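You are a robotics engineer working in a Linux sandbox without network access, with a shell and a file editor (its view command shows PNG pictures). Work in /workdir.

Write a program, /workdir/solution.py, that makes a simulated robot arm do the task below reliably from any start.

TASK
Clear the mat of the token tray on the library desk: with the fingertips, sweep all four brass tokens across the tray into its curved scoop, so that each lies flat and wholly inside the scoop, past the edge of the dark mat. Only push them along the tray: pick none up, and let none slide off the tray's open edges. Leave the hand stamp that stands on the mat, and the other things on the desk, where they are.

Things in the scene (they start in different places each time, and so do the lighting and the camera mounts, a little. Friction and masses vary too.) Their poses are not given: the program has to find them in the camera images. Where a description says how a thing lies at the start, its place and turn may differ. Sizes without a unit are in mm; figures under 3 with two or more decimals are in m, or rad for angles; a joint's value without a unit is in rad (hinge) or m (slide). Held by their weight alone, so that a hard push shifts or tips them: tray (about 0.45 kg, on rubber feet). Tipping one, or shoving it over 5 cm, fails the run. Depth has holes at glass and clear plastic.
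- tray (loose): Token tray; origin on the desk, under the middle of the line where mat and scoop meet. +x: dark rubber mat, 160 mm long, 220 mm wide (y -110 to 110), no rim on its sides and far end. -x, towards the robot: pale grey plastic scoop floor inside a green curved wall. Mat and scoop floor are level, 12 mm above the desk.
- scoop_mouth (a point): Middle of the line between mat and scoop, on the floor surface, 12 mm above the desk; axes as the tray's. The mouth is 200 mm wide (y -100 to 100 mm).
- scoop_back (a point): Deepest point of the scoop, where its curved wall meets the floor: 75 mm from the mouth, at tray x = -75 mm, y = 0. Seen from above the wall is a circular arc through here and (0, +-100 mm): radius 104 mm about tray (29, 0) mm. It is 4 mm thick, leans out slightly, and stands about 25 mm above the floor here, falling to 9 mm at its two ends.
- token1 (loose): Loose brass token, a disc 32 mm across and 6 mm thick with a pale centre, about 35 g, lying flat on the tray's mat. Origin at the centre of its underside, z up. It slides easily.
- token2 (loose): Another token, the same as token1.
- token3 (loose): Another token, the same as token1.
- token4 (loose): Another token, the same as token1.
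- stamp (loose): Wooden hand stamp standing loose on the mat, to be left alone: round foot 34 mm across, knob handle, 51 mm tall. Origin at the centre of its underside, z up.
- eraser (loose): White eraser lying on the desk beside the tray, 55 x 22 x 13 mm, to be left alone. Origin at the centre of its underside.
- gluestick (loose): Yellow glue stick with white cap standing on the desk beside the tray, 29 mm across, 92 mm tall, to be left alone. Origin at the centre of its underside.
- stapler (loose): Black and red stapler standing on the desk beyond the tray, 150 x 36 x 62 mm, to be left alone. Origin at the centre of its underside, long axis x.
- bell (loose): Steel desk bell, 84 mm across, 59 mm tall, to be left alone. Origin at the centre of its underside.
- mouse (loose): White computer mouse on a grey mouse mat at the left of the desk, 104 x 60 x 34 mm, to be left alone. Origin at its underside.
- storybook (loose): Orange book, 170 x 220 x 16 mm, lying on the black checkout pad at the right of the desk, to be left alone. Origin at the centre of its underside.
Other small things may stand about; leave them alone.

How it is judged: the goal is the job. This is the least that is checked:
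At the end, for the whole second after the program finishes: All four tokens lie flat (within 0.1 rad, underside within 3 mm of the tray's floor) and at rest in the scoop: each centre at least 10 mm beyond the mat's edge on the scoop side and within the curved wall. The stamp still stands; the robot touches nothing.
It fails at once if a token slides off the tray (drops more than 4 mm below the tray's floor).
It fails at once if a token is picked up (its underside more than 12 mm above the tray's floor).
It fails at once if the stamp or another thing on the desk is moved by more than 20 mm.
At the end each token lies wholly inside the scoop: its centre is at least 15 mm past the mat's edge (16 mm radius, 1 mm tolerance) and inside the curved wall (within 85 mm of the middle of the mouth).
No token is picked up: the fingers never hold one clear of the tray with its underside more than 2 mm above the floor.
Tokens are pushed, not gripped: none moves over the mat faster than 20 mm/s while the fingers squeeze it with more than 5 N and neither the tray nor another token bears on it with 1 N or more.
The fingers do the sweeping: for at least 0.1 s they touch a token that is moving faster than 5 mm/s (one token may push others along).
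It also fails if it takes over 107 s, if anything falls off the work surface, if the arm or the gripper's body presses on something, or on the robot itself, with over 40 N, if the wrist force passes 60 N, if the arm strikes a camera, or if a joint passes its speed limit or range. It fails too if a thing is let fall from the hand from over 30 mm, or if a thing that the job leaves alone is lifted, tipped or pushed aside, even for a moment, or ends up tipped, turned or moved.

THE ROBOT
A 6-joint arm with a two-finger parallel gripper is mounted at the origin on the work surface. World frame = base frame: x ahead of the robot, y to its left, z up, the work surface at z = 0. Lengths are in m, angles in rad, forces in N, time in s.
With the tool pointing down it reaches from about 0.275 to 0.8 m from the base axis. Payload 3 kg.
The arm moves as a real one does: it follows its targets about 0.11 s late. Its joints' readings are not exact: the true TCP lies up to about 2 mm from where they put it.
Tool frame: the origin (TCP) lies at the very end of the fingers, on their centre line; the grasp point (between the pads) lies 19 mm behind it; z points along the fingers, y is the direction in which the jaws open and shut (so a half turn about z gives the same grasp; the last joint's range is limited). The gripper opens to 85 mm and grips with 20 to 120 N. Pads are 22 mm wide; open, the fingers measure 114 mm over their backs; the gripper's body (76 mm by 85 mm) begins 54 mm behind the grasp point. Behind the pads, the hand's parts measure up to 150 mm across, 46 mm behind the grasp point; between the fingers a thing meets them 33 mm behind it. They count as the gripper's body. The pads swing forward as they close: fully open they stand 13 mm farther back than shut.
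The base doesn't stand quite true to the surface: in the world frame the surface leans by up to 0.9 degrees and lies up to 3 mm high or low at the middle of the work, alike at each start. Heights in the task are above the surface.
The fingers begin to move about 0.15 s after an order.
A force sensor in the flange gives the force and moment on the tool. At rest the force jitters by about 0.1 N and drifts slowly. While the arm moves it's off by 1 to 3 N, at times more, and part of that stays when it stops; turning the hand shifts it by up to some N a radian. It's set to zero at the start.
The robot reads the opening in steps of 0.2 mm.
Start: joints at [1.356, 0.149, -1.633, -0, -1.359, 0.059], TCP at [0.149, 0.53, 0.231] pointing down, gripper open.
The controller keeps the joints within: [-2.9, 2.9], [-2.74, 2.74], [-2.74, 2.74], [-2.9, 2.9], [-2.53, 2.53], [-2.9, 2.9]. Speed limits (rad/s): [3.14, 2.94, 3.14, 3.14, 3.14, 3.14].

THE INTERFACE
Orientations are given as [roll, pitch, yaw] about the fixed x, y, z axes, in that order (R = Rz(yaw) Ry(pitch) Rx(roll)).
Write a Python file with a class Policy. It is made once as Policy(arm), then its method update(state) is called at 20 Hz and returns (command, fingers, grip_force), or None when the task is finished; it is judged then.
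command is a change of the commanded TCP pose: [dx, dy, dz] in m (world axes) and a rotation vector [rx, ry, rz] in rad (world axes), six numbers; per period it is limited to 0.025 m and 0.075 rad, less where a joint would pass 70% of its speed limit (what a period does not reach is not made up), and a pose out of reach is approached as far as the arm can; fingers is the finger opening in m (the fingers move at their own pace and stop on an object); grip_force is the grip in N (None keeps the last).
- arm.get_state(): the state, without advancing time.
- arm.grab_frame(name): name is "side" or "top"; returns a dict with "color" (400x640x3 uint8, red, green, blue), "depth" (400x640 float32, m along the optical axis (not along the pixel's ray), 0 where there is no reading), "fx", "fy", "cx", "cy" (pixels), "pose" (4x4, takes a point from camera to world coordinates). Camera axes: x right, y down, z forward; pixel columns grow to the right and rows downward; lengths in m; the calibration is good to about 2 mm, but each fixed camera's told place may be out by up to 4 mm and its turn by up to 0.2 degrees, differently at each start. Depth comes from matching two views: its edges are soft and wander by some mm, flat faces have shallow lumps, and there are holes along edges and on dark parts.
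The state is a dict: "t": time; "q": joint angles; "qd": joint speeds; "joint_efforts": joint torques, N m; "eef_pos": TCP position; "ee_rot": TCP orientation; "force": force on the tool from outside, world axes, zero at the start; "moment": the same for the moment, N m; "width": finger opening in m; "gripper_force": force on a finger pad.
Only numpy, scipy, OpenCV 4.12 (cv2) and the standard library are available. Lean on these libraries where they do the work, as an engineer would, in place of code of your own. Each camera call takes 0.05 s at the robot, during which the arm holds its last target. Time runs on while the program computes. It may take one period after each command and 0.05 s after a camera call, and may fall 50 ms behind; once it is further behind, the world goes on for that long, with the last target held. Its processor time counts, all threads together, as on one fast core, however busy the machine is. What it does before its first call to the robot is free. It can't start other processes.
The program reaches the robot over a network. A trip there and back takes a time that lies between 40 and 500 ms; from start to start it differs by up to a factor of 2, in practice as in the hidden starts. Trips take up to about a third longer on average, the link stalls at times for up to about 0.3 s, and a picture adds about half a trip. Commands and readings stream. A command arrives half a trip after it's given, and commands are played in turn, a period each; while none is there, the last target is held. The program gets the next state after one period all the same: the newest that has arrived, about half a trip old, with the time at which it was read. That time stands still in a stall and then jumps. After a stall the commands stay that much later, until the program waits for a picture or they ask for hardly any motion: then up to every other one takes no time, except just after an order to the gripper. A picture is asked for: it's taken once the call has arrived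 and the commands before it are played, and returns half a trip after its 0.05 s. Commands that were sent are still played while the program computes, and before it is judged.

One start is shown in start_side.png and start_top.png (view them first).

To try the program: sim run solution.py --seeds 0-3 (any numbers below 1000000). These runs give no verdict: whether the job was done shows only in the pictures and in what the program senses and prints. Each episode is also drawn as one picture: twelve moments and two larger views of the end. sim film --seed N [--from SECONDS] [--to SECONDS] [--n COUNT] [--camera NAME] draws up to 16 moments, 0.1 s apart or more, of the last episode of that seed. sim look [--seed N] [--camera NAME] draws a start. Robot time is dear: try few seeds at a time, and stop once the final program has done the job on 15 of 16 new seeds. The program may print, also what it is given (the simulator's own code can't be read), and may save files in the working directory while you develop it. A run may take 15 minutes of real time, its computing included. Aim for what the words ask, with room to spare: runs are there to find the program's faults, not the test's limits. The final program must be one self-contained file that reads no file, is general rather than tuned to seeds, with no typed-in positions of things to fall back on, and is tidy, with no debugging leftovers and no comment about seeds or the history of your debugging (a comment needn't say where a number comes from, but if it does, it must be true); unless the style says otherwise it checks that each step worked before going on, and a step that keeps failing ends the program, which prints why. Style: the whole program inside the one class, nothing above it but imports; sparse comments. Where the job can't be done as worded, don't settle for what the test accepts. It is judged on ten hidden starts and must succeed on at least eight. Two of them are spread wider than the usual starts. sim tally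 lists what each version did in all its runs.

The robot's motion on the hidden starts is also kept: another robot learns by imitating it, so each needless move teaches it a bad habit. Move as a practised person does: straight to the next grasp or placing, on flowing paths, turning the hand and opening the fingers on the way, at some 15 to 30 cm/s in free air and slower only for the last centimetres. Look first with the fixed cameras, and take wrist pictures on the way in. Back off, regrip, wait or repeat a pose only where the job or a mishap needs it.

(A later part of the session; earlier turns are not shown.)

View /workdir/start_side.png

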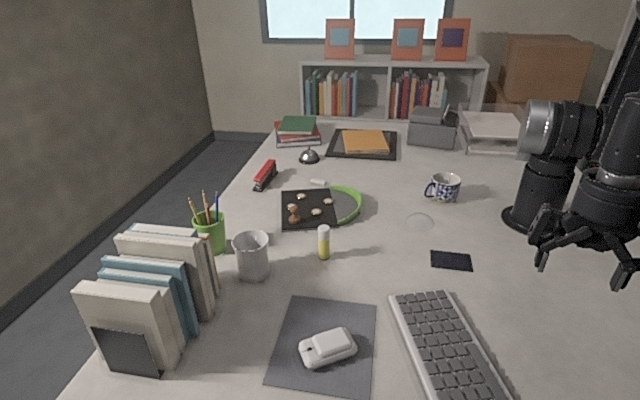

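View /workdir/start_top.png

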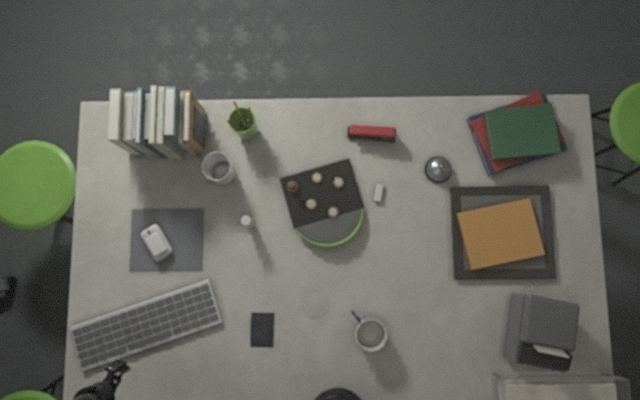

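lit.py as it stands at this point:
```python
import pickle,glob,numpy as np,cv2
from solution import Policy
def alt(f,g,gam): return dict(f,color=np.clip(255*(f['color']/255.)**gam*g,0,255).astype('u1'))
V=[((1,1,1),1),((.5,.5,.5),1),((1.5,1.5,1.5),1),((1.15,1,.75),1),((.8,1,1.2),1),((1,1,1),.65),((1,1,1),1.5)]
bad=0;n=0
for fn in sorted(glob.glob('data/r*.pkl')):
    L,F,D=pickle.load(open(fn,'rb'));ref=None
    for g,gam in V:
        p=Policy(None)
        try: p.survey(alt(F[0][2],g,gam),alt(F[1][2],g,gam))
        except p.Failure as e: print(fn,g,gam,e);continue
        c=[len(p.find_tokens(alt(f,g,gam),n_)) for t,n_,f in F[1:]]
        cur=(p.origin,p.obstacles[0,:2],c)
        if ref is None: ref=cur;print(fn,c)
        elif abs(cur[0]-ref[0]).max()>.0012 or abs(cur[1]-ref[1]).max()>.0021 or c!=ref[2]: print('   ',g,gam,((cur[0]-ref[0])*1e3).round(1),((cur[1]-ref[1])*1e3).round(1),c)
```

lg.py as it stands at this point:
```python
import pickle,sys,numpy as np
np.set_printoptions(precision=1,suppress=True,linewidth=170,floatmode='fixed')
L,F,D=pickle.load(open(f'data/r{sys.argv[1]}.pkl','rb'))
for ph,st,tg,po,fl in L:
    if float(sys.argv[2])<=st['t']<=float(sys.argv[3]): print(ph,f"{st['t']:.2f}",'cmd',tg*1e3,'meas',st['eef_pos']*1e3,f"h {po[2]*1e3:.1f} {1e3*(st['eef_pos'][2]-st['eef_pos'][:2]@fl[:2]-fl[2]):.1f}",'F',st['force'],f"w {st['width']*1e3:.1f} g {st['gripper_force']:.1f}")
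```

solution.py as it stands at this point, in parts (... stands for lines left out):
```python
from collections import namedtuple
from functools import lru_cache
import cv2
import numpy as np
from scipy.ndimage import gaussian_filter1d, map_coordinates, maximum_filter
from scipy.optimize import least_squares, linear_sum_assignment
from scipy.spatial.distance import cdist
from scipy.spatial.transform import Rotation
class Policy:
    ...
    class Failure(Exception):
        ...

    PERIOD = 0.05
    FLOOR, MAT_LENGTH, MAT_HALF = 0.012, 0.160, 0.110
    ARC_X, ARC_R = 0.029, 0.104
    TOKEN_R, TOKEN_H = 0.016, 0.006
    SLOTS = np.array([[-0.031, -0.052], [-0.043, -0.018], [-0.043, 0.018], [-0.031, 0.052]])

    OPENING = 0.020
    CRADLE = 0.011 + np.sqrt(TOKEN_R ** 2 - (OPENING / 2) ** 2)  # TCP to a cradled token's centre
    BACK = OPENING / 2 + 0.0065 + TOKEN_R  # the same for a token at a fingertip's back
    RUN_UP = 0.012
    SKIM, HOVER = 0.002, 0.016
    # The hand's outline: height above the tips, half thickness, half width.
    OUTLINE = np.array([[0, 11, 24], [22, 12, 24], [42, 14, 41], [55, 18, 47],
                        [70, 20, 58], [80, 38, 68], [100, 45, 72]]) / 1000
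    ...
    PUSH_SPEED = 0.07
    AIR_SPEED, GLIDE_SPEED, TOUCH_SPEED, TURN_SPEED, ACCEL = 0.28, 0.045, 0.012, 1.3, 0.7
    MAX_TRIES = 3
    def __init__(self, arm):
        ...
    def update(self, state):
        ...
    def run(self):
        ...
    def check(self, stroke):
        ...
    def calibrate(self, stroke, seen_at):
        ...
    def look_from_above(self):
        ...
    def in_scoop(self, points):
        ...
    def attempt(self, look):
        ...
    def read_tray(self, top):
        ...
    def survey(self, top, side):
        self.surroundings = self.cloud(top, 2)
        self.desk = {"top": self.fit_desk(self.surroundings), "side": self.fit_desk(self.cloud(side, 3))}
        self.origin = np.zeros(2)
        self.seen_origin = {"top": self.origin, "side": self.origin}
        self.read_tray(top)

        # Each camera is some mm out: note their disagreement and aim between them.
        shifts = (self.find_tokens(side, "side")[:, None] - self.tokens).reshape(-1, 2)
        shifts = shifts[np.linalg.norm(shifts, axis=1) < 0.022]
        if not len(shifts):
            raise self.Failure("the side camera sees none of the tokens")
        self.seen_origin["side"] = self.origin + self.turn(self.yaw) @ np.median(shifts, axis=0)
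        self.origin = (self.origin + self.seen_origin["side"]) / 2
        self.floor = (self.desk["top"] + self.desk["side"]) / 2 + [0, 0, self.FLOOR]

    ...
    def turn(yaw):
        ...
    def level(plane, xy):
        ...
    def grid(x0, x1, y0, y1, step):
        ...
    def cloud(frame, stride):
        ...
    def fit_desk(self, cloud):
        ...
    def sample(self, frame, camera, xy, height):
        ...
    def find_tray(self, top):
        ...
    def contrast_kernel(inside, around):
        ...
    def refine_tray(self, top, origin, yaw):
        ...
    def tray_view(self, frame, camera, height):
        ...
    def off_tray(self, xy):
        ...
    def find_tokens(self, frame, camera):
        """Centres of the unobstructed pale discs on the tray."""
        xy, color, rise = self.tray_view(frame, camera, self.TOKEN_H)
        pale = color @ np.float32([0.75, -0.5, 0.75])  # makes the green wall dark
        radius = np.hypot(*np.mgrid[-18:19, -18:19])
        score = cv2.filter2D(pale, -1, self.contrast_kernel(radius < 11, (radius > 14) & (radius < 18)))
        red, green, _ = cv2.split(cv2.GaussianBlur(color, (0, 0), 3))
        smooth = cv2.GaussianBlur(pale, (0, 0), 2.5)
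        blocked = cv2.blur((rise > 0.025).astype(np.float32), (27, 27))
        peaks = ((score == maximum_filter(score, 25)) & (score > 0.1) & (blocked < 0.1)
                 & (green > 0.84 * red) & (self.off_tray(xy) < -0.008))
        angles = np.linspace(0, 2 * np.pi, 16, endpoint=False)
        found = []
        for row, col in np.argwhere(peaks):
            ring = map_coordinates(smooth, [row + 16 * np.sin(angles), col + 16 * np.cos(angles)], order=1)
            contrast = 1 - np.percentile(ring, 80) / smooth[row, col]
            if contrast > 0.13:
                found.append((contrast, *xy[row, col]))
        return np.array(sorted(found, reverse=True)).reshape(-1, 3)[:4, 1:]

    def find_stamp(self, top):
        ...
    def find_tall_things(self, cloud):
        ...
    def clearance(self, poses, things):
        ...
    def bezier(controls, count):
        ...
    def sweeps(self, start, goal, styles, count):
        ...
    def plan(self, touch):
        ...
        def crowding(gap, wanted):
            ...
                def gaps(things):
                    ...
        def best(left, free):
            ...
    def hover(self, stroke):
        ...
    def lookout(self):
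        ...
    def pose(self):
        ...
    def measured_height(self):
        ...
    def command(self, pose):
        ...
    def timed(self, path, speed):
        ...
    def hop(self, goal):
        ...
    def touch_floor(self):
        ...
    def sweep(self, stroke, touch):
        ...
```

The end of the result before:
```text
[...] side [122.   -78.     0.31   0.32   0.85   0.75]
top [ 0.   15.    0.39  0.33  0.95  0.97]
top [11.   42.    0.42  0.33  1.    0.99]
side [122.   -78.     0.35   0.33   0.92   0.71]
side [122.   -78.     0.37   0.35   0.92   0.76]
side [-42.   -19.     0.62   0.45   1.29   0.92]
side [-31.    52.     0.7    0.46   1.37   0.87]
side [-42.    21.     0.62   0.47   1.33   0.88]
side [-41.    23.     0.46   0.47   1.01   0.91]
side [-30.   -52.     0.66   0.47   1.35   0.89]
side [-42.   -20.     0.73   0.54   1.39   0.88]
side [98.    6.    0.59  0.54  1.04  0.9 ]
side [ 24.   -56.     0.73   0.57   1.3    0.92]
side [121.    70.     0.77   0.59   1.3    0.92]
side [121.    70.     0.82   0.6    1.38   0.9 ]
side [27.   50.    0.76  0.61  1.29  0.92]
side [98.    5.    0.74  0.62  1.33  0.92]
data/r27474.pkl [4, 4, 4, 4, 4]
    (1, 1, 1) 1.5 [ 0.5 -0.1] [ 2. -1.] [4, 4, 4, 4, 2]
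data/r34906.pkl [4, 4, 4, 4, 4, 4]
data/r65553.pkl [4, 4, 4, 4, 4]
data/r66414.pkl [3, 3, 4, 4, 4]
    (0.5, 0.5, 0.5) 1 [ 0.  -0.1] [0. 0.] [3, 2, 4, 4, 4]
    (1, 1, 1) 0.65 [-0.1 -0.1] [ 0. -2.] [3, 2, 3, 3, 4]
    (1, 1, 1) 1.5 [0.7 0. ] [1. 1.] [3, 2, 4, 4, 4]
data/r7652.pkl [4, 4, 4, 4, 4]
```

```bash
cd /workdir; sed -i 's/if contrast > 0.13:/if contrast > (0.15 if camera == "top" else 0.23):/; s/(score > 0.1) /(score > 0.14) /; s/green > 0.84 \* red/green > 0.83 * red/' solution.py; python3 lit.py
cat solution.py dbg_tail.py > dbg.py
cp dbg.py dbg2.py; cat >> dbg2.py <<'E'
_B2=Policy
class Policy(_B2):
    n=0;k=0
    def sweep(s,k,t):
        s.n+=1; s.k=0; return (yield from super().sweep(k,t))
    def update(s,st):
        s.k+=1
        if s.n==2 and s.k==22: st=dict(st,gripper_force=5.)
        return super().update(st)
    def check(s,k):
        a,b=super().check(k); a[0]=False; return a,b
E
sim run dbg2.py --seeds 6; sim run dbg.py --seeds 2;  sim run dbg.py --seeds 4-5
```

```text
data/r27474.pkl [4, 4, 4, 4, 4]
    (1, 1, 1) 1.5 [ 0.5 -0.1] [ 2. -1.] [4, 4, 4, 4, 3]
data/r34906.pkl [4, 4, 4, 4, 4, 4]
data/r65553.pkl [4, 4, 4, 4, 4]
data/r66414.pkl [3, 2, 3, 3, 4]
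    (1, 1, 1) 1.5 [0.7 0. ] [1. 1.] [3, 2, 3, 4, 4]
data/r7652.pkl [4, 4, 4, 4, 4]
    (1, 1, 1) 0.65 [ 0.4 -0.9] [ 0. -1.] [4, 4, 3, 3, 3]
seed 6: ran (35.6 s, 0.07 s of it while the program computed)
  peaks (forces smoothed over 0.04 s; joint_speed as a share of its limit): {'wrist_N': 18.85, 'joint_speed': 0.4}
  printed:
    touch dz -3.9 t 3.86-6.31 floor@.55 14.8
    sweep 2 [ 17. -39.]->[-43. -18.] cradle=True room 62 ok=True t 8.8
       heights: min 2.3 pushing 2.3..3.4
       seen [0 1 1 1] moved False corr [ 0.8 -4. ] [[128, -30], [51, 32], [-44, -17], [69, -71]]
    sweep 1 [51. 32.]->[-31.  52.] cradle=False room 22 ok=False t 11.5
    LOOK FROM ABOVE
    [[128.0, -30.0], [34.0, 36.0], [-44.0, -18.0], [69.0, -71.0]]
    touch dz -0.3 t 17.60-19.60 floor@.55 14.5
    sweep 3 [ 69. -71.]->[-43.  18.] cradle=True room 69 ok=True t 22.6
       heights: min 2.3 pushing 2.3..3.5
       seen [1 1 1 1] moved False corr [0.3 0.1] [[128, -30], [34, 36], [-44, -18], [-43, 18]]
    sweep 0 [128. -30.]->[-31. -52.] cradle=True room 50 ok=True t 27.3
       heights: min 2.3 pushing 2.3..2.8
       seen [1 1 1 1] moved False corr [-0.1  0.5] [[-30, -53], [34, 36], [-44, -18], [-43, 18]]
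    sweep 1 [34. 36.]->[-31.  52.] cradle=False room 22 ok=True t 30.7
       heights: min 2.4 pushing 2.4..2.9
       seen [1 1 1 1] moved False corr [0. 0.] [[-30, -53], [-30, 54], [-44, -18], [-43, 18]]
    LOOK FROM ABOVE
    [[-31.0, -53.0], [-31.0, 54.0], [-45.0, -18.0], [-44.0, 16.0]]
    Done: all four tokens lie in the scoop.
    log 78999
seed 6 drawn, picture: /workdir/pics/film_18_6.png
1 run
seed 2: ran (24.74 s, 0.06 s of it while the program computed)
  peaks (forces smoothed over 0.04 s; joint_speed as a share of its limit): {'wrist_N': 18.86, 'joint_speed': 0.47}
  printed:
    touch dz 0.2 t 4.18-6.32 floor@.55 14.8
    sweep 3 [ 13. -54.]->[-43. -18.] cradle=True room 23 ok=True t 8.0
       heights: min 2.5 pushing 2.5..3.1
       seen [1 1 0 1] moved False corr [-6.2 -5.2] [[108, 74], [54, 12], [113, 3], [-38, -11]]
    sweep 1 [54. 12.]->[-31. -52.] cradle=True room 39 ok=True t 12.5
       heights: min 2.5 pushing 2.5..3.2
       seen [1 1 1 1] moved False corr [-0.3 -0.1] [[108, 74], [-30, -51], [113, 3], [-38, -11]]
    sweep 0 [108.  74.]->[-43.  18.] cradle=True room 64 ok=True t 17.3
       heights: min 2.3 pushing 2.3..3.0
       seen [1 1 1 1] moved False corr [-0.2 -0.1] [[-42, 19], [-30, -51], [113, 3], [-38, -11]]
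    sweep 2 [113.   3.]->[-31.  52.] cradle=False room 41 ok=True t 21.8
       heights: min 2.2 pushing 2.2..2.8
       seen [1 1 1 1] moved False corr [0. 0.] [[-42, 19], [-30, -51], [-29, 53], [-38, -11]]
    Done: all four tokens lie in the scoop.
    log 34906
seed 2 drawn, picture: /workdir/pics/film_19_2.png
1 run
seed 4: ran (21.11 s, 0.07 s of it while the program computed)
  peaks (forces smoothed over 0.04 s; joint_speed as a share of its limit): {'wrist_N': 30.47, 'joint_speed': 0.3}
  printed:
    touch dz 4.0 t 3.92-5.47 floor@.55 15.0
    sweep 3 [  4. -24.]->[-43. -18.] cradle=True room 37 ok=True t 6.8
       heights: min 2.5 pushing 2.5..3.6
       seen [1 1 1 1] moved False corr [ 0.  -1.9] [[100, 7], [94, 73], [11, 42], [-43, -16]]
    sweep 0 [100.   7.]->[-31. -52.] cradle=True room 22 ok=True t 11.3
       heights: min 2.5 pushing 2.5..3.2
       seen [1 1 1 1] moved False corr [-0.1  0.2] [[-31, -50], [94, 73], [11, 42], [-43, -16]]
    sweep 2 [11. 42.]->[-43.  18.] cradle=True room 81 ok=True t 14.3
       heights: min 2.4 pushing 2.4..2.9
       seen [1 1 1 1] moved False corr [-0.1  0.3] [[-31, -50], [94, 73], [-42, 18], [-43, -16]]
    sweep 1 [94. 73.]->[-31.  52.] cradle=True room 72 ok=True t 18.4
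       heights: min 2.4 pushing 2.4..6.8
       seen [1 1 1 1] moved False corr [-0.2  0.4] [[-31, -50], [-29, 51], [-42, 18], [-43, -16]]
    Done: all four tokens lie in the scoop.
    log 6462
seed 5: ran (20.83 s)
  peaks (forces smoothed over 0.04 s; joint_speed as a share of its limit): {'wrist_N': 22.59, 'joint_speed': 0.44}
  printed:
    touch dz -0.6 t 3.16-5.03 floor@.55 14.8
    sweep 3 [ 0. 15.]->[-43. -18.] cradle=True room 87 ok=True t 6.5
       heights: min 2.4 pushing 2.4..3.2
       seen [1 1 1 1] moved False corr [-1.4 -4.2] [[87, 80], [103, -5], [14, -51], [-42, -13]]
    sweep 0 [87. 80.]->[-43.  18.] cradle=True room 74 ok=True t 10.9
       heights: min 2.4 pushing 2.4..3.0
       seen [1 1 1 1] moved False corr [ 0.2 -0.3] [[-43, 19], [103, -5], [14, -51], [-42, -13]]
    sweep 1 [103.  -5.]->[-31.  52.] cradle=False room 28 ok=True t 15.2
       heights: min 2.5 pushing 2.5..2.8
       seen [1 1 1 1] moved False corr [0. 0.] [[-43, 19], [-30, 51], [14, -51], [-42, -13]]
    sweep 2 [ 14. -51.]->[-31. -52.] cradle=True room 27 ok=True t 18.2
       heights: min 2.4 pushing 2.4..4.1
       seen [1 1 1 1] moved False corr [-0.1  0.2] [[-43, 19], [-30, 51], [-30, -52], [-42, -13]]
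    Done: all four tokens lie in the scoop.
    log 86681
seed 4 drawn, picture: /workdir/pics/film_21_4.png
seed 5 drawn, picture: /workdir/pics/film_21_5.png
2 run
```

```bash
cd /workdir; python3 lg.py 6462 15.9 16.9; python3 - <<'E'
s=open('solution.py').read()
def rep(a,b):
    global s
    assert s.count(a)==1,a
    s=s.replace(a,b)
rep('''self.origin = (self.origin + self.seen_origin["side"]) / 2
''','''self.origin = (self.origin + self.seen_origin["side"]) / 2 + self.HAND_EYE
''')
rep('''    OPENING = 0.020
''','''    HAND_EYE = np.array([0, -0.003])  # the usual offset from the cameras' world to the arm's

    OPENING = 0.020
''')
open('solution.py','w').write(s)
E
cat solution.py
```

```text
sweep 15.93 cmd [722.3  72.2  25.5] meas [728.1  73.9  31.7] h 11.6 17.9 F [1.4 3.5 0.4] w 20.1 g 0.0
sweep 15.97 cmd [720.5  72.1  24.1] meas [728.2  73.4  31.6] h 10.3 17.8 F [ 0.7  4.4 -0.3] w 20.1 g 0.0
sweep 15.98 cmd [718.8  72.1  22.8] meas [728.2  73.3  31.5] h 8.9 17.7 F [ 0.8  4.2 -0.5] w 20.1 g 0.0
sweep 16.06 cmd [717.0  72.0  21.4] meas [728.2  72.9  31.1] h 7.6 17.3 F [0.9 3.8 0.0] w 20.1 g 0.0
sweep 16.12 cmd [715.2  72.0  20.1] meas [728.2  72.9  31.1] h 6.2 17.3 F [ 0.9  4.2 -0.5] w 20.1 g 0.0
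sweep 16.18 cmd [713.4  71.9  18.8] meas [727.4  72.8  30.4] h 4.9 16.6 F [ 0.4  4.0 -0.3] w 20.1 g 0.0
sweep 16.23 cmd [711.5  72.0  17.8] meas [725.7  72.5  28.4] h 3.9 14.6 F [0.7 4.5 0.5] w 20.1 g 0.0
sweep 16.27 cmd [709.3  72.4  17.4] meas [724.0  72.3  25.6] h 3.5 11.8 F [1.8 3.3 0.3] w 20.1 g 0.0
sweep 16.32 cmd [707.2  72.8  17.1] meas [721.8  72.0  22.7] h 3.1 8.9 F [1.2 3.4 0.3] w 20.1 g 0.0
sweep 16.37 cmd [704.9  73.2  16.7] meas [719.9  71.7  20.9] h 2.8 7.1 F [ 1.6  3.3 -0.2] w 20.1 g 0.0
sweep 16.40 cmd [702.2  73.6  16.3] meas [718.6  71.5  20.0] h 2.3 6.2 F [1.4 4.1 0.8] w 20.1 g 0.0
sweep 16.45 cmd [698.9  74.2  16.0] meas [716.8  71.2  19.3] h 2.0 5.4 F [1.7 4.6 0.4] w 20.1 g 0.0
sweep 16.52 cmd [695.4  74.8  16.0] meas [714.6  70.9  18.7] h 2.0 4.8 F [ 2.0  4.2 -0.0] w 20.1 g 0.0
sweep 16.57 cmd [692.0  75.4  16.1] meas [713.1  70.7  18.3] h 2.0 4.4 F [ 2.2  4.2 -0.4] w 20.1 g 0.0
sweep 16.62 cmd [688.6  76.0  16.1] meas [711.4  70.5  17.8] h 2.0 3.9 F [ 2.2  3.5 -0.2] w 20.1 g 0.0
sweep 16.68 cmd [685.2  76.6  16.1] meas [709.4  70.2  17.4] h 2.0 3.5 F [1.7 3.0 0.6] w 20.1 g 0.0
sweep 16.73 cmd [681.7  77.2  16.2] meas [707.3  69.9  17.2] h 2.0 3.2 F [ 1.8  3.7 -0.4] w 20.1 g 0.0
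sweep 16.77 cmd [678.3  77.8  16.2] meas [705.0  69.6  16.9] h 2.0 3.0 F [1.6 2.9 0.1] w 20.1 g 0.0
sweep 16.82 cmd [674.9  78.4  16.2] meas [702.3  70.1  16.6] h 2.0 2.7 F [1.4 3.4 0.4] w 20.1 g 0.2
sweep 16.86 cmd [671.4  79.0  16.2] meas [700.3  70.7  16.5] h 2.0 2.5 F [2.0 3.6 0.1] w 20.1 g 0.1
from collections import namedtuple
from functools import lru_cache

import cv2
import numpy as np
from scipy.ndimage import gaussian_filter1d, map_coordinates, maximum_filter
from scipy.optimize import least_squares, linear_sum_assignment
from scipy.spatial.distance import cdist
from scipy.spatial.transform import Rotation


class Policy:
    """Sweeps the tokens into the scoop, one stroke each.

    A token rides ahead of the slightly parted fingertips, which cradle it. Where the stamp leaves
    no room for that, the hand turns edge-on and pushes with the back of one fingertip.
    Hand poses are (x, y, height above the tray's floor, yaw) in the tray's frame.
    Obstacles are rows of (x, y, top above the floor, radius).
    """

    class Failure(Exception):
        pass

    Stroke = namedtuple("Stroke", "token path goal cradled")

    PERIOD = 0.05
    FLOOR, MAT_LENGTH, MAT_HALF = 0.012, 0.160, 0.110
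    ARC_X, ARC_R = 0.029, 0.104
    TOKEN_R, TOKEN_H = 0.016, 0.006
    SLOTS = np.array([[-0.031, -0.052], [-0.043, -0.018], [-0.043, 0.018], [-0.031, 0.052]])

    HAND_EYE = np.array([0, -0.003])  # the usual offset from the cameras' world to the arm's

    OPENING = 0.020
    CRADLE = 0.011 + np.sqrt(TOKEN_R ** 2 - (OPENING / 2) ** 2)  # TCP to a cradled token's centre
    BACK = OPENING / 2 + 0.0065 + TOKEN_R  # the same for a token at a fingertip's back
    RUN_UP = 0.012
    SKIM, HOVER = 0.002, 0.016
    # The hand's outline: height above the tips, half thickness, half width.
    OUTLINE = np.array([[0, 11, 24], [22, 12, 24], [42, 14, 41], [55, 18, 47],
                        [70, 20, 58], [80, 38, 68], [100, 45, 72]]) / 1000

    # Pushing much faster than this makes the arm sag onto the mat.
    PUSH_SPEED = 0.07
    AIR_SPEED, GLIDE_SPEED, TOUCH_SPEED, TURN_SPEED, ACCEL = 0.28, 0.045, 0.012, 1.3, 0.7
    MAX_TRIES = 3

    def __init__(self, arm):
        self.arm = arm
        self.steps = self.run()
        self.trail = []
        self.fixes = []
        self.back_off = np.zeros(2)

    def update(self, state):
        self.state = state
        self.trail.append(np.array(state["eef_pos"]))
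        try:
            return next(self.steps), self.OPENING, 20.0
        except StopIteration:
            print("Done: all four tokens lie in the scoop.")
        except self.Failure as why:
            print(f"Stopped: {why}.")
        return None

    # ---- the job ----

    def run(self):
        self.target = np.array(self.state["eef_pos"])
        self.target_rot = Rotation.from_euler("xyz", self.state["ee_rot"])
        self.attempt(lambda: self.survey(self.arm.grab_frame("top"), self.arm.grab_frame("side")))
        tries = np.zeros(4, int)
        plan, touch = self.plan(touch=True), True
        while plan:
            stroke = plan.pop(0)
            tries[stroke.token] += 1
            if tries[stroke.token] > self.MAX_TRIES:
                raise self.Failure(f"a token is still out of the scoop after {self.MAX_TRIES} sweeps")
            swept = yield from self.sweep(stroke, touch)
            yield from self.hop(self.hover(plan[0]) if plan and swept else self.lookout())
            seen, strayed = self.check(stroke) if swept else (np.zeros(4, bool), True)
            if not swept or not (plan or seen.all()):
                yield from self.look_from_above()
            touch = not swept or not self.in_scoop(self.tokens)[stroke.token]
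            if strayed or touch or not plan:
                plan = self.plan(touch)

    def check(self, stroke):
        """Updates the tokens from the side camera; returns which were seen and whether any strayed."""
        found = self.find_tokens(self.arm.grab_frame("side"), "side")
        self.tokens[stroke.token] = stroke.goal
        # A token can only be where it was, or somewhere along the hand's way.
        found = found[(cdist(found, self.tokens).min(axis=1) < 0.03) | (cdist(found, stroke.path[:, :2]).min(axis=1) < 0.05)]
        distance = cdist(self.tokens, found)
        seen, strayed = np.zeros(4, bool), False
        for i, j in zip(*linear_sum_assignment(np.sqrt(distance))):
            seen[i] = True
            if i == stroke.token and stroke.cradled:
                self.calibrate(stroke, found[j])
            if i == stroke.token or distance[i, j] > 0.005:
                self.tokens[i] = found[j]
                strayed |= distance[i, j] > (0.01 if i == stroke.token else 0.005)
        return seen, strayed

    def calibrate(self, stroke, seen_at):
        """A cradled token is left at a known place before the hand, which ties the cameras to the arm."""
        trail = np.array(self.trail)
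        heights = trail[:, 2] - self.level(self.floor, trail[:, :2])
        reach = self.turn(self.yaw) @ (stroke.goal - stroke.path[-1, :2])
        low = trail[heights < self.TOKEN_H, :2]
        if len(low):
            fix = low[np.argmax(low @ reach)] + reach - self.turn(self.yaw) @ seen_at
            if np.linalg.norm(fix - self.origin) < (0.008 if len(self.fixes) > 1 else 0.015):
                self.fixes.append(fix - self.seen_origin["top"])
                self.origin = self.seen_origin["top"] + np.mean(self.fixes, axis=0)

    def look_from_above(self):
        """Swings the arm out of the top camera's way and finds the tray and all on it afresh."""
        bearing = np.arctan2(self.origin[1], self.origin[0]) + 0.8
        aside = 0.45 * np.array([np.cos(bearing), np.sin(bearing)])
        yield from self.hop(np.r_[(aside - self.origin) @ self.turn(self.yaw), 0.2, self.pose()[3]])
        before = self.tokens
        self.attempt(lambda: self.read_tray(self.arm.grab_frame("top")))
        self.tokens = self.tokens[linear_sum_assignment(cdist(before, self.tokens))[1]]

    def in_scoop(self, points):
        return (points[:, 0] < -0.021) & (np.linalg.norm(points, axis=1) < 0.081)

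    # ---- seeing ----

    def attempt(self, look):
        for _ in range(self.MAX_TRIES - 1):
            try:
                return look()
            except self.Failure:
                pass
        return look()

    def read_tray(self, top):
        origin, self.yaw = self.refine_tray(top, *self.find_tray(top))
        shift = origin - self.seen_origin["top"]
        self.origin = self.origin + shift
        self.seen_origin = {camera: place + shift for camera, place in self.seen_origin.items()}
        self.tokens = self.find_tokens(top, "top")
        if len(self.tokens) != 4:
            raise self.Failure(f"found {len(self.tokens)} tokens on the tray instead of four")
        self.obstacles = np.vstack([self.find_stamp(top), self.find_tall_things(self.surroundings)])

    def survey(self, top, side):
        self.surroundings = self.cloud(top, 2)
        self.desk = {"top": self.fit_desk(self.surroundings), "side": self.fit_desk(self.cloud(side, 3))}
        self.origin = np.zeros(2)
        self.seen_origin = {"top": self.origin, "side": self.origin}
        self.read_tray(top)

        # Each camera is some mm out: note their disagreement and aim between them.
        shifts = (self.find_tokens(side, "side")[:, None] - self.tokens).reshape(-1, 2)
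        shifts = shifts[np.linalg.norm(shifts, axis=1) < 0.022]
        if not len(shifts):
            raise self.Failure("the side camera sees none of the tokens")
        self.seen_origin["side"] = self.origin + self.turn(self.yaw) @ np.median(shifts, axis=0)
        self.origin = (self.origin + self.seen_origin["side"]) / 2 + self.HAND_EYE
        self.floor = (self.desk["top"] + self.desk["side"]) / 2 + [0, 0, self.FLOOR]

    @staticmethod
    def turn(yaw):
        return np.array([[np.cos(yaw), -np.sin(yaw)], [np.sin(yaw), np.cos(yaw)]])

    @staticmethod
    def level(plane, xy):
        return xy @ plane[:2] + plane[2]

    @staticmethod
    def grid(x0, x1, y0, y1, step):
        return np.stack(np.meshgrid(np.arange(x0, x1, step), np.arange(y0, y1, step)), axis=-1)

    @staticmethod
    def cloud(frame, stride):
        v, u = np.nonzero(frame["depth"][::stride, ::stride] > 0)
        v, u = v * stride, u * stride
        rays = np.c_[(u - frame["cx"]) / frame["fx"], (v - frame["cy"]) / frame["fy"], np.ones(len(u))]
        return rays * frame["depth"][v, u, None] @ frame["pose"][:3, :3].T + frame["pose"][:3, 3]

    def fit_desk(self, cloud):
        x, y, z = cloud.T
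        points = cloud[(x > 0.2) & (x < 0.85) & (abs(y) < 0.45) & (abs(z) < 0.03)]
        if len(points) < 500:
            raise self.Failure("the desk does not show in the depth picture")
        plane = np.array([0, 0, np.median(points[:, 2])])
        for band in (0.008, 0.006, 0.004, 0.004, 0.004):
            on = points[abs(points[:, 2] - self.level(plane, points[:, :2])) < band]
            plane = np.linalg.lstsq(np.c_[on[:, :2], np.ones(len(on))], on[:, 2], rcond=None)[0]
        return plane

    def sample(self, frame, camera, xy, height):
        """Colour at world points `height` above the desk, and how far above them the view is blocked."""
        points = np.dstack([xy, self.level(self.desk[camera], xy) + height])
        local = ((points - frame["pose"][:3, 3]) @ frame["pose"][:3, :3]).astype(np.float32)
        u = (local[..., 0] / local[..., 2] * frame["fx"] + frame["cx"]).astype(np.float32)
        v = (local[..., 1] / local[..., 2] * frame["fy"] + frame["cy"]).astype(np.float32)
        color = cv2.remap(frame["color"], u, v, cv2.INTER_LINEAR, borderMode=cv2.BORDER_REPLICATE)
        depth = cv2.remap(frame["depth"], u, v, cv2.INTER_NEAREST)
        rise = np.where(depth > 0, (1 - depth / local[..., 2]) * frame["pose"][2, 3], 0)
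        return color.astype(np.float32), rise.astype(np.float32)

    def find_tray(self, top):
        """Rough tray pose: a dark rectangle with a green arc at one end."""
        step = 0.007
        xy = self.grid(0.15, 1.0, -0.5, 0.5, step)
        color, _ = self.sample(top, "top", xy, self.FLOOR)
        grey = color.mean(axis=2)
        dark = np.clip(1 - grey / np.median(grey), 0, 0.6)
        green = np.clip((2 * color[..., 1] - color[..., 0] - color[..., 2]) / (grey + 20), 0, 0.4)
        window = self.grid(-0.21, 0.211, -0.21, 0.211, step)
        best = (0, None, None)
        for yaw in np.arange(-1.2, 1.21, 0.12):
            x, y = np.moveaxis(window @ self.turn(yaw), -1, 0)
            outside = np.maximum(abs(x - self.MAT_LENGTH / 2) - self.MAT_LENGTH / 2, abs(y) - self.MAT_HALF)
            beyond_arc = np.hypot(x - self.ARC_X, y) - self.ARC_R - 0.004
            mat = self.contrast_kernel((outside < 0) & (outside > -0.02), (outside > 0) & (outside < 0.02))
            arc = self.contrast_kernel((x < 0) & (abs(beyond_arc) < 0.006),
                                       (x < 0) & (abs(abs(beyond_arc) - 0.018) < 0.006))
            score = np.maximum(cv2.filter2D(dark, -1, mat), 0) * np.maximum(cv2.filter2D(green, -1, arc), 0)
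            _, peak, _, (col, row) = cv2.minMaxLoc(score)
            if peak > best[0]:
                best = (peak, xy[row, col], yaw)
        if best[0] < 0.01:
            raise self.Failure("the tray was not found")
        return best[1:]

    @staticmethod
    def contrast_kernel(inside, around):
        return (inside / inside.sum() - around / around.sum()).astype(np.float32)

    def refine_tray(self, top, origin, yaw):
        """Fits the mat's rectangle to the dark-to-light steps along its four edges."""
        along, across = np.linspace(0.012, 0.148, 24), np.linspace(-0.09, 0.09, 24)
        ones = np.ones(24)
        points = np.vstack([np.c_[along, self.MAT_HALF * ones], np.c_[along, -self.MAT_HALF * ones],
                            np.c_[self.MAT_LENGTH * ones, across], np.c_[0 * ones, across]])
        normals = np.repeat([[0, 1], [0, -1], [1, 0], [-1, 0]], 24, axis=0)
        for reach in (0.016, 0.008):
            offsets = np.arange(-reach, reach, 0.0005)
            xy = (points[:, None] + offsets[:, None] * normals[:, None]) @ self.turn(yaw).T + origin
            grey = self.sample(top, "top", xy, self.FLOOR)[0].mean(axis=2)
            slope = gaussian_filter1d(np.sqrt(grey), 4, axis=1, order=1, mode="nearest")
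            edges = xy[np.arange(len(xy)), slope.argmax(axis=1)]
            fit = least_squares(lambda p: (((edges - p[:2]) @ self.turn(p[2]) - points) * normals).sum(axis=1),
                                np.r_[origin, yaw], loss="soft_l1", f_scale=0.001)
            origin, yaw = fit.x[:2], fit.x[2]
        if np.median(abs(fit.fun)) > 0.003:
            raise self.Failure("the mat's outline does not fit the picture")
        return origin, yaw

    def tray_view(self, frame, camera, height):
        """The tray from straight above at 1 mm a pixel: coordinates, colour (the desk's is 1), blockage."""
        xy = self.grid(-0.1, 0.185, -0.135, 0.135, 0.001)
        world = xy @ self.turn(self.yaw).T + self.seen_origin[camera]
        color, rise = self.sample(frame, camera, world, self.FLOOR + height)
        desk = np.median(color[::4, ::4][self.off_tray(xy[::4, ::4]) > 0.012], axis=0)
< truncated lines 281-293 >
...adius < 18)))
        red, green, _ = cv2.split(cv2.GaussianBlur(color, (0, 0), 3))
        smooth = cv2.GaussianBlur(pale, (0, 0), 2.5)
        blocked = cv2.blur((rise > 0.025).astype(np.float32), (27, 27))
        peaks = ((score == maximum_filter(score, 25)) & (score > 0.14) & (blocked < 0.1)
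                 & (green > 0.83 * red) & (self.off_tray(xy) < -0.008))
        angles = np.linspace(0, 2 * np.pi, 16, endpoint=False)
        found = []
        for row, col in np.argwhere(peaks):
            ring = map_coordinates(smooth, [row + 16 * np.sin(angles), col + 16 * np.cos(angles)], order=1)
            contrast = 1 - np.percentile(ring, 80) / smooth[row, col]
            if contrast > (0.15 if camera == "top" else 0.23):
                found.append((contrast, *xy[row, col]))
        return np.array(sorted(found, reverse=True)).reshape(-1, 3)[:4, 1:]

    def find_stamp(self, top):
        """The stamp's foot and knob, as two obstacles."""
        xy, color, _ = self.tray_view(top, "top", 0.022)
        brown = cv2.GaussianBlur(color[..., 0] - color[..., 1], (0, 0), 7)
        free = cdist(xy.reshape(-1, 2), self.tokens).min(axis=1).reshape(brown.shape) > 0.026
        spot = np.unravel_index(np.where(free & (self.off_tray(xy) < 0), brown, -np.inf).argmax(), brown.shape)
        if brown[spot] - np.median(brown) < 0.05:
            raise self.Failure("the stamp was not found")
        return np.array([[*xy[spot], 0.015, 0.017], [*xy[spot], 0.051, 0.012]])

    def find_tall_things(self, cloud):
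        """Whatever stands around the tray, as columns on a coarse grid."""
        cell = 0.01
        xy = (cloud[:, :2] - self.seen_origin["top"]) @ self.turn(self.yaw)
        tops = cloud[:, 2] - self.level(self.desk["top"], cloud[:, :2]) - self.FLOOR
        keep = (tops > 0.015) & (self.off_tray(xy) > 0.02) & (self.off_tray(xy) < 0.2)
        order = np.argsort(-tops[keep])
        cells, first = np.unique(np.round(xy[keep][order] / cell), axis=0, return_index=True)
        return np.c_[cells * cell, tops[keep][order][first] + 0.01, np.full(len(cells), cell / 2)]

    # ---- planning ----

    def clearance(self, poses, things):
        """Sideways gap between the hand at each pose and each thing, (..., things)."""
        dx, dy = things[:, 0] - poses[..., :1], things[:, 1] - poses[..., 1:2]
        cos, sin = np.cos(poses[..., 3:]), np.sin(poses[..., 3:])
        overlap = things[:, 2] - poses[..., 2:3]
        ahead = abs(dx * cos + dy * sin) - np.interp(overlap, self.OUTLINE[:, 0], self.OUTLINE[:, 1])
        abeam = abs(dy * cos - dx * sin) - np.interp(overlap, self.OUTLINE[:, 0], self.OUTLINE[:, 2])
        gap = np.hypot(np.maximum(ahead, 0), np.maximum(abeam, 0)) + np.minimum(np.maximum(ahead, abeam), 0)
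        return np.where(overlap > -0.012, gap - things[:, 3], np.inf)

    @staticmethod
    def bezier(controls, count):
        t = np.linspace(0, 1, count)[:, None]
        return np.hstack([(1 - t) ** 3, 3 * t * (1 - t) ** 2, 3 * t ** 2 * (1 - t), t ** 3]) @ controls

    def sweeps(self, start, goal, styles, count):
        """Token tracks and the hand paths that drive them, one per (first bend, last bend, edge-on)."""
        bends, edge_on = styles[:, :2], styles[:, 2:] > 0
        chord = start - goal
        yaws = np.arctan2(chord[1], chord[0]) + bends
        handles = 0.36 * np.linalg.norm(chord) * np.stack([np.cos(yaws), np.sin(yaws)], axis=-1)
        ends = np.ones((len(bends), 1))
        tracks = self.bezier(np.stack([start * ends, start - handles[:, 0], goal + handles[:, 1], goal * ends], 1), count)
        back = -np.gradient(tracks, axis=1, edge_order=2)
        back /= np.linalg.norm(back, axis=-1, keepdims=True)
        yaw = np.arctan2(back[..., 1], back[..., 0])
        behind = np.where(edge_on, self.BACK, self.CRADLE)[..., None]
        paths = np.dstack([tracks + behind * back, np.full_like(yaw, self.SKIM), yaw + edge_on * np.pi / 2])
        landing = paths[:, :1].copy()
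        landing[..., :2] += self.RUN_UP * back[:, :1]
        landing[..., 2] += 0.002
        # The tips dip some 5 mm when the shoulder reverses to pull inward. A glide in towards the
        # base gets that over with before they are near the mat.
        outward = start + self.origin @ self.turn(self.yaw)
        top = landing.copy()
        top[..., :2] += 0.011 * outward / np.linalg.norm(outward) + 0.005 * back[:, :1]
        top[..., 2] = self.HOVER
        return tracks, np.concatenate([top, (top + landing) / 2, landing, paths], axis=1)

    def plan(self, touch):
        """Order, slots and curves for the tokens still out, with the most room around hand and token."""
        def crowding(gap, wanted):
            return (np.maximum(wanted - gap, 0) / wanted) ** 2

        inside = self.in_scoop(self.tokens)
        taken = linear_sum_assignment(cdist(self.tokens[inside], self.SLOTS))[1]
        todo, slots = frozenset(np.flatnonzero(~inside)), frozenset(range(4)) - set(taken)
        discs = np.c_[np.vstack([self.tokens, self.SLOTS]), np.tile([self.TOKEN_H, self.TOKEN_R], (8, 1))]
        angles = np.linspace(-1.29, 1.29, 21)
        wall = np.c_[self.ARC_X - self.ARC_R * np.cos(angles), self.ARC_R * np.sin(angles),
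                     np.tile([0.02, 0.001], (21, 1))]
        near = self.obstacles[self.off_tray(self.obstacles[:, :2]) < 0.07]
        styles = np.array([(first, last, 0) for first in np.linspace(-0.9, 0.9, 9) for last in np.linspace(-0.6, 0.6, 5)]
                          + [(first, last, 1) for first in np.linspace(-0.5, 0.5, 5) for last in (-0.25, 0, 0.25)])
        edge_on = styles[:, 2]

        options, here = {}, self.pose()
        for i in todo:
            for j in slots:
                tracks, paths = self.sweeps(self.tokens[i], self.SLOTS[j], styles, 12)

                def gaps(things):
                    token = cdist(tracks.reshape(-1, 2), things[:, :2]).reshape(*tracks.shape[:2], -1)
                    return self.clearance(paths, things), token.min(axis=1) - things[:, 3] - self.TOKEN_R

                hand, token = gaps(near)
                room = np.minimum(hand.min(axis=(1, 2)), token.min(axis=1))
                cost = 10 * crowding(room, 0.022) + 1000 * (room < 0.003)
                hand, token = gaps(wall)
                cost += 3 * crowding(hand.min(axis=(1, 2)), 0.012) + 3 * crowding(token.min(axis=1), 0.006)
                to_edge = np.minimum(self.MAT_LENGTH - tracks[..., 0], self.MAT_HALF - abs(tracks[..., 1]))
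                cost += 10 * crowding(to_edge.min(axis=1), 0.02)
                # A flat fingertip does not centre the token, so it should push nearly straight.
                turning = abs(np.diff(paths[..., 3])).sum(axis=1)
                cost += 0.3 * turning + edge_on * (0.6 + 1.5 * turning ** 2) + 0.1 * (paths[:, [0, -1], 3] ** 2).sum(axis=1)
                cost += 4 * np.linalg.norm(np.diff(paths[..., :2], axis=1), axis=-1).sum(axis=1)
                hand, token = gaps(discs)
                brush = (crowding(hand[:, 1], 0.004) + 4 * crowding(hand[:, 2], 0.008)
                         + crowding(hand[:, 2:].min(axis=1), 0.008) + crowding(token, 0.003))
                brush[:, [i, 4 + j]] = 0
                if touch:
                    # The opening stroke feels for the mat, and is aimed by the cameras alone.
                    spot = self.clearance(paths[:, 0] * [1, 1, 0, 1], discs[:4]).min(axis=1)
                    opening = (20 * crowding(-self.off_tray(paths[:, 0, :2]), 0.035) + 20 * crowding(spot, 0.015)
                               + 5 * crowding(room, 0.035) + 3 * edge_on + 15 * abs(self.SLOTS[j, 1]))
                else:
                    opening = 10 * np.linalg.norm((paths[:, 0] - here) * [1, 1, 0, 0], axis=1)
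                options[i, j] = cost, brush, opening

        @lru_cache(None)
        def best(left, free):
            if not left:
                return 0, ()
            present = [*left, *np.flatnonzero(inside), *(4 + j for j in slots - free)]
            choices = []
            for i in left:
                for j in free:
                    cost, brush, opening = options[i, j]
                    total = cost + brush[:, present].sum(axis=1) + opening * (left == todo)
                    rest, later = best(left - {i}, free - {j})
                    choices.append((total.min() + rest, ((i, j, total.argmin()), *later)))
            return min(choices)

        total, moves = best(todo, slots)
        if total >= 1000:
            raise self.Failure("no sweep keeps clear of the stamp and the things around the tray")
        strokes, yaw = [], here[3]
        for i, j, k in moves:
            path = self.sweeps(self.tokens[i], self.SLOTS[j], styles[[k]], 60)[1][0]
            # Of the half turns that give the same stroke, take the nearest the wrist can make.
            usable = [half for half in (-np.pi, 0, np.pi) if abs(path[:, 3] + half + self.yaw).max() < 2.35]
            path[:, 3] += min(usable, key=lambda half: abs(path[0, 3] + half - yaw), default=0)
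            yaw = path[-1, 3]
            strokes.append(self.Stroke(i, path, self.SLOTS[j], not edge_on[k]))
        return strokes

    def hover(self, stroke):
        """The lowest pose above a stroke's start that leaves ample room."""
        pose = stroke.path[0].copy()
        while self.clearance(pose, self.obstacles).min() < 0.016:
            pose[2] += 0.005
        return pose

    def lookout(self):
        """Raised and drawn back, so that the side camera sees the scoop."""
        pose = self.pose()
        return np.array([pose[0] + 0.06, pose[1], 0.09, pose[3]])

    # ---- moving ----

    def pose(self):
        xy = self.target[:2]
        yaw = self.target_rot.as_euler("xyz")[2] - self.yaw
        return np.r_[(xy - self.origin) @ self.turn(self.yaw), self.target[2] - self.level(self.floor, xy), yaw]

    def measured_height(self):
        position = np.array(self.state["eef_pos"])
        return position[2] - self.level(self.floor, position[:2])

    def command(self, pose):
        xy = self.turn(self.yaw) @ pose[:2] + self.origin
        target = np.r_[xy, self.level(self.floor, xy) + pose[2]]
        rot = Rotation.from_euler("xyz", [np.pi, 0, self.yaw + pose[3]])
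        change = np.r_[target - self.target, (rot * self.target_rot.inv()).as_rotvec()]
        self.target, self.target_rot = target, rot
        return change

    def timed(self, path, speed):
        """Poses a period apart along a path, from rest to rest; `speed` maps height to a speed limit."""
        scale = np.array([1, 1, 1, 0.03])
        length = np.r_[0, np.cumsum(np.linalg.norm(np.diff(path * scale, axis=0), axis=1))]
        if length[-1] < 0.0005:
            return path[-1:]
        s = np.linspace(0, length[-1], int(length[-1] / 0.0005) + 3)
        dense = np.column_stack([np.interp(s, length, column) for column in path.T])
        tangent = gaussian_filter1d(np.gradient(dense, s, axis=0), 3, axis=0)
        curvature = np.linalg.norm(np.gradient(tangent[:, :3], s, axis=0), axis=1)
        limit = np.minimum.reduce([speed(dense[:, 2]) ** 2, 1.5 * self.ACCEL / (curvature + 1e-6),
                                   (self.TURN_SPEED / (abs(tangent[:, 3]) + 1e-6)) ** 2])
        limit[[0, -1]] = 0
        gain = 2 * self.ACCEL * s
        limit = np.minimum.accumulate(limit - gain) + gain
        limit = np.minimum.accumulate((limit + gain)[::-1])[::-1] - gain
        v = np.sqrt(np.maximum(limit, 0))
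        t = np.r_[0, np.cumsum(2 * np.diff(s) / (v[1:] + v[:-1]))]
        ticks = np.linspace(0, t[-1], int(np.ceil(t[-1] / self.PERIOD)) + 1)[1:]
        return np.column_stack([np.interp(ticks, t, column) for column in dense.T])

    def hop(self, goal):
        """Moves through the air on the lowest arch that clears everything."""
        start = self.pose()
        leave, arrive = start.copy(), goal.copy()
        leave[:2] += self.back_off
        self.back_off = np.zeros(2)
        span = np.linalg.norm(goal[:2] - start[:2])
        wanted = min(0.016, self.clearance(np.array([start, goal]), self.obstacles).min() - 0.001)
        for height in np.arange(max(start[2], goal[2] + min(0.02, span / 3)), 0.4, 0.015):
            leave[2] = arrive[2] = height
            path = self.bezier(np.array([start, leave, arrive, goal]), 50)
            if self.clearance(path, self.obstacles).min() >= wanted:
                break
        else:
            raise self.Failure("found no free way through the air")
        path = self.bezier(np.array([start, leave, arrive, goal]), 400)
        for pose in self.timed(path, lambda z: np.full_like(z, self.AIR_SPEED)):
            yield self.command(pose)

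    def touch_floor(self):
        """Lowers the fingertips until they meet the mat, takes its height from there and lifts them clear."""
        pose, forces = self.pose(), []
        for _ in range(120):
            height = self.measured_height()
            forces.append(self.state["force"][2])
            pressing = max(forces[-1] - np.median(forces[-8:]), 2 * self.state["gripper_force"])
            if height < 0.012 and pressing > 3.5:
                break
            # The target leads the readings only a little, so a late reading cannot cause a hard press.
            pose[2] = min(pose[2], max(pose[2] - self.TOUCH_SPEED * self.PERIOD, height - 0.0037, -0.015))
            yield self.command(pose)
        else:
            raise self.Failure("the fingertips did not meet the mat")
        self.floor[2] += height
        pose[2] = 0.007
        for _ in range(40):
            yield self.command(pose)
            if self.measured_height() > 0.001:
                return
        raise self.Failure("the fingertips did not come off the mat")

    def sweep(self, stroke, touch):
        """Comes down behind the token and pushes it home; returns False after a bump."""
        path = stroke.path
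        if touch and self.off_tray(path[0, :2]) < -0.015:
            yield from self.hop(np.r_[path[0, :2], 0.006, path[0, 3]])
            yield from self.touch_floor()
            path = path[2:]
        elif abs((self.pose() - path[0]) * [1, 1, 0, 0.04]).max() > 0.012:
            yield from self.hop(self.hover(stroke))
        path = np.vstack([self.pose(), path])
        heights, speeds = [self.SKIM, self.SKIM + 0.001, self.HOVER, 0.03], [self.PUSH_SPEED, *[self.GLIDE_SPEED] * 2, 0.2]
        calm = np.array(self.state["force"])
        self.trail.clear()
        for pose in self.timed(path, lambda z: np.interp(z, heights, speeds)):
            if self.state["gripper_force"] > 2 or np.linalg.norm(self.state["force"] - calm) > 10:
                yield self.command(self.pose() + [0, 0, 0.012, 0])
                return False
            yield self.command(pose)
        away = path[-1, :2] - stroke.goal
        self.back_off = 0.02 * away / np.linalg.norm(away)
        return True
```

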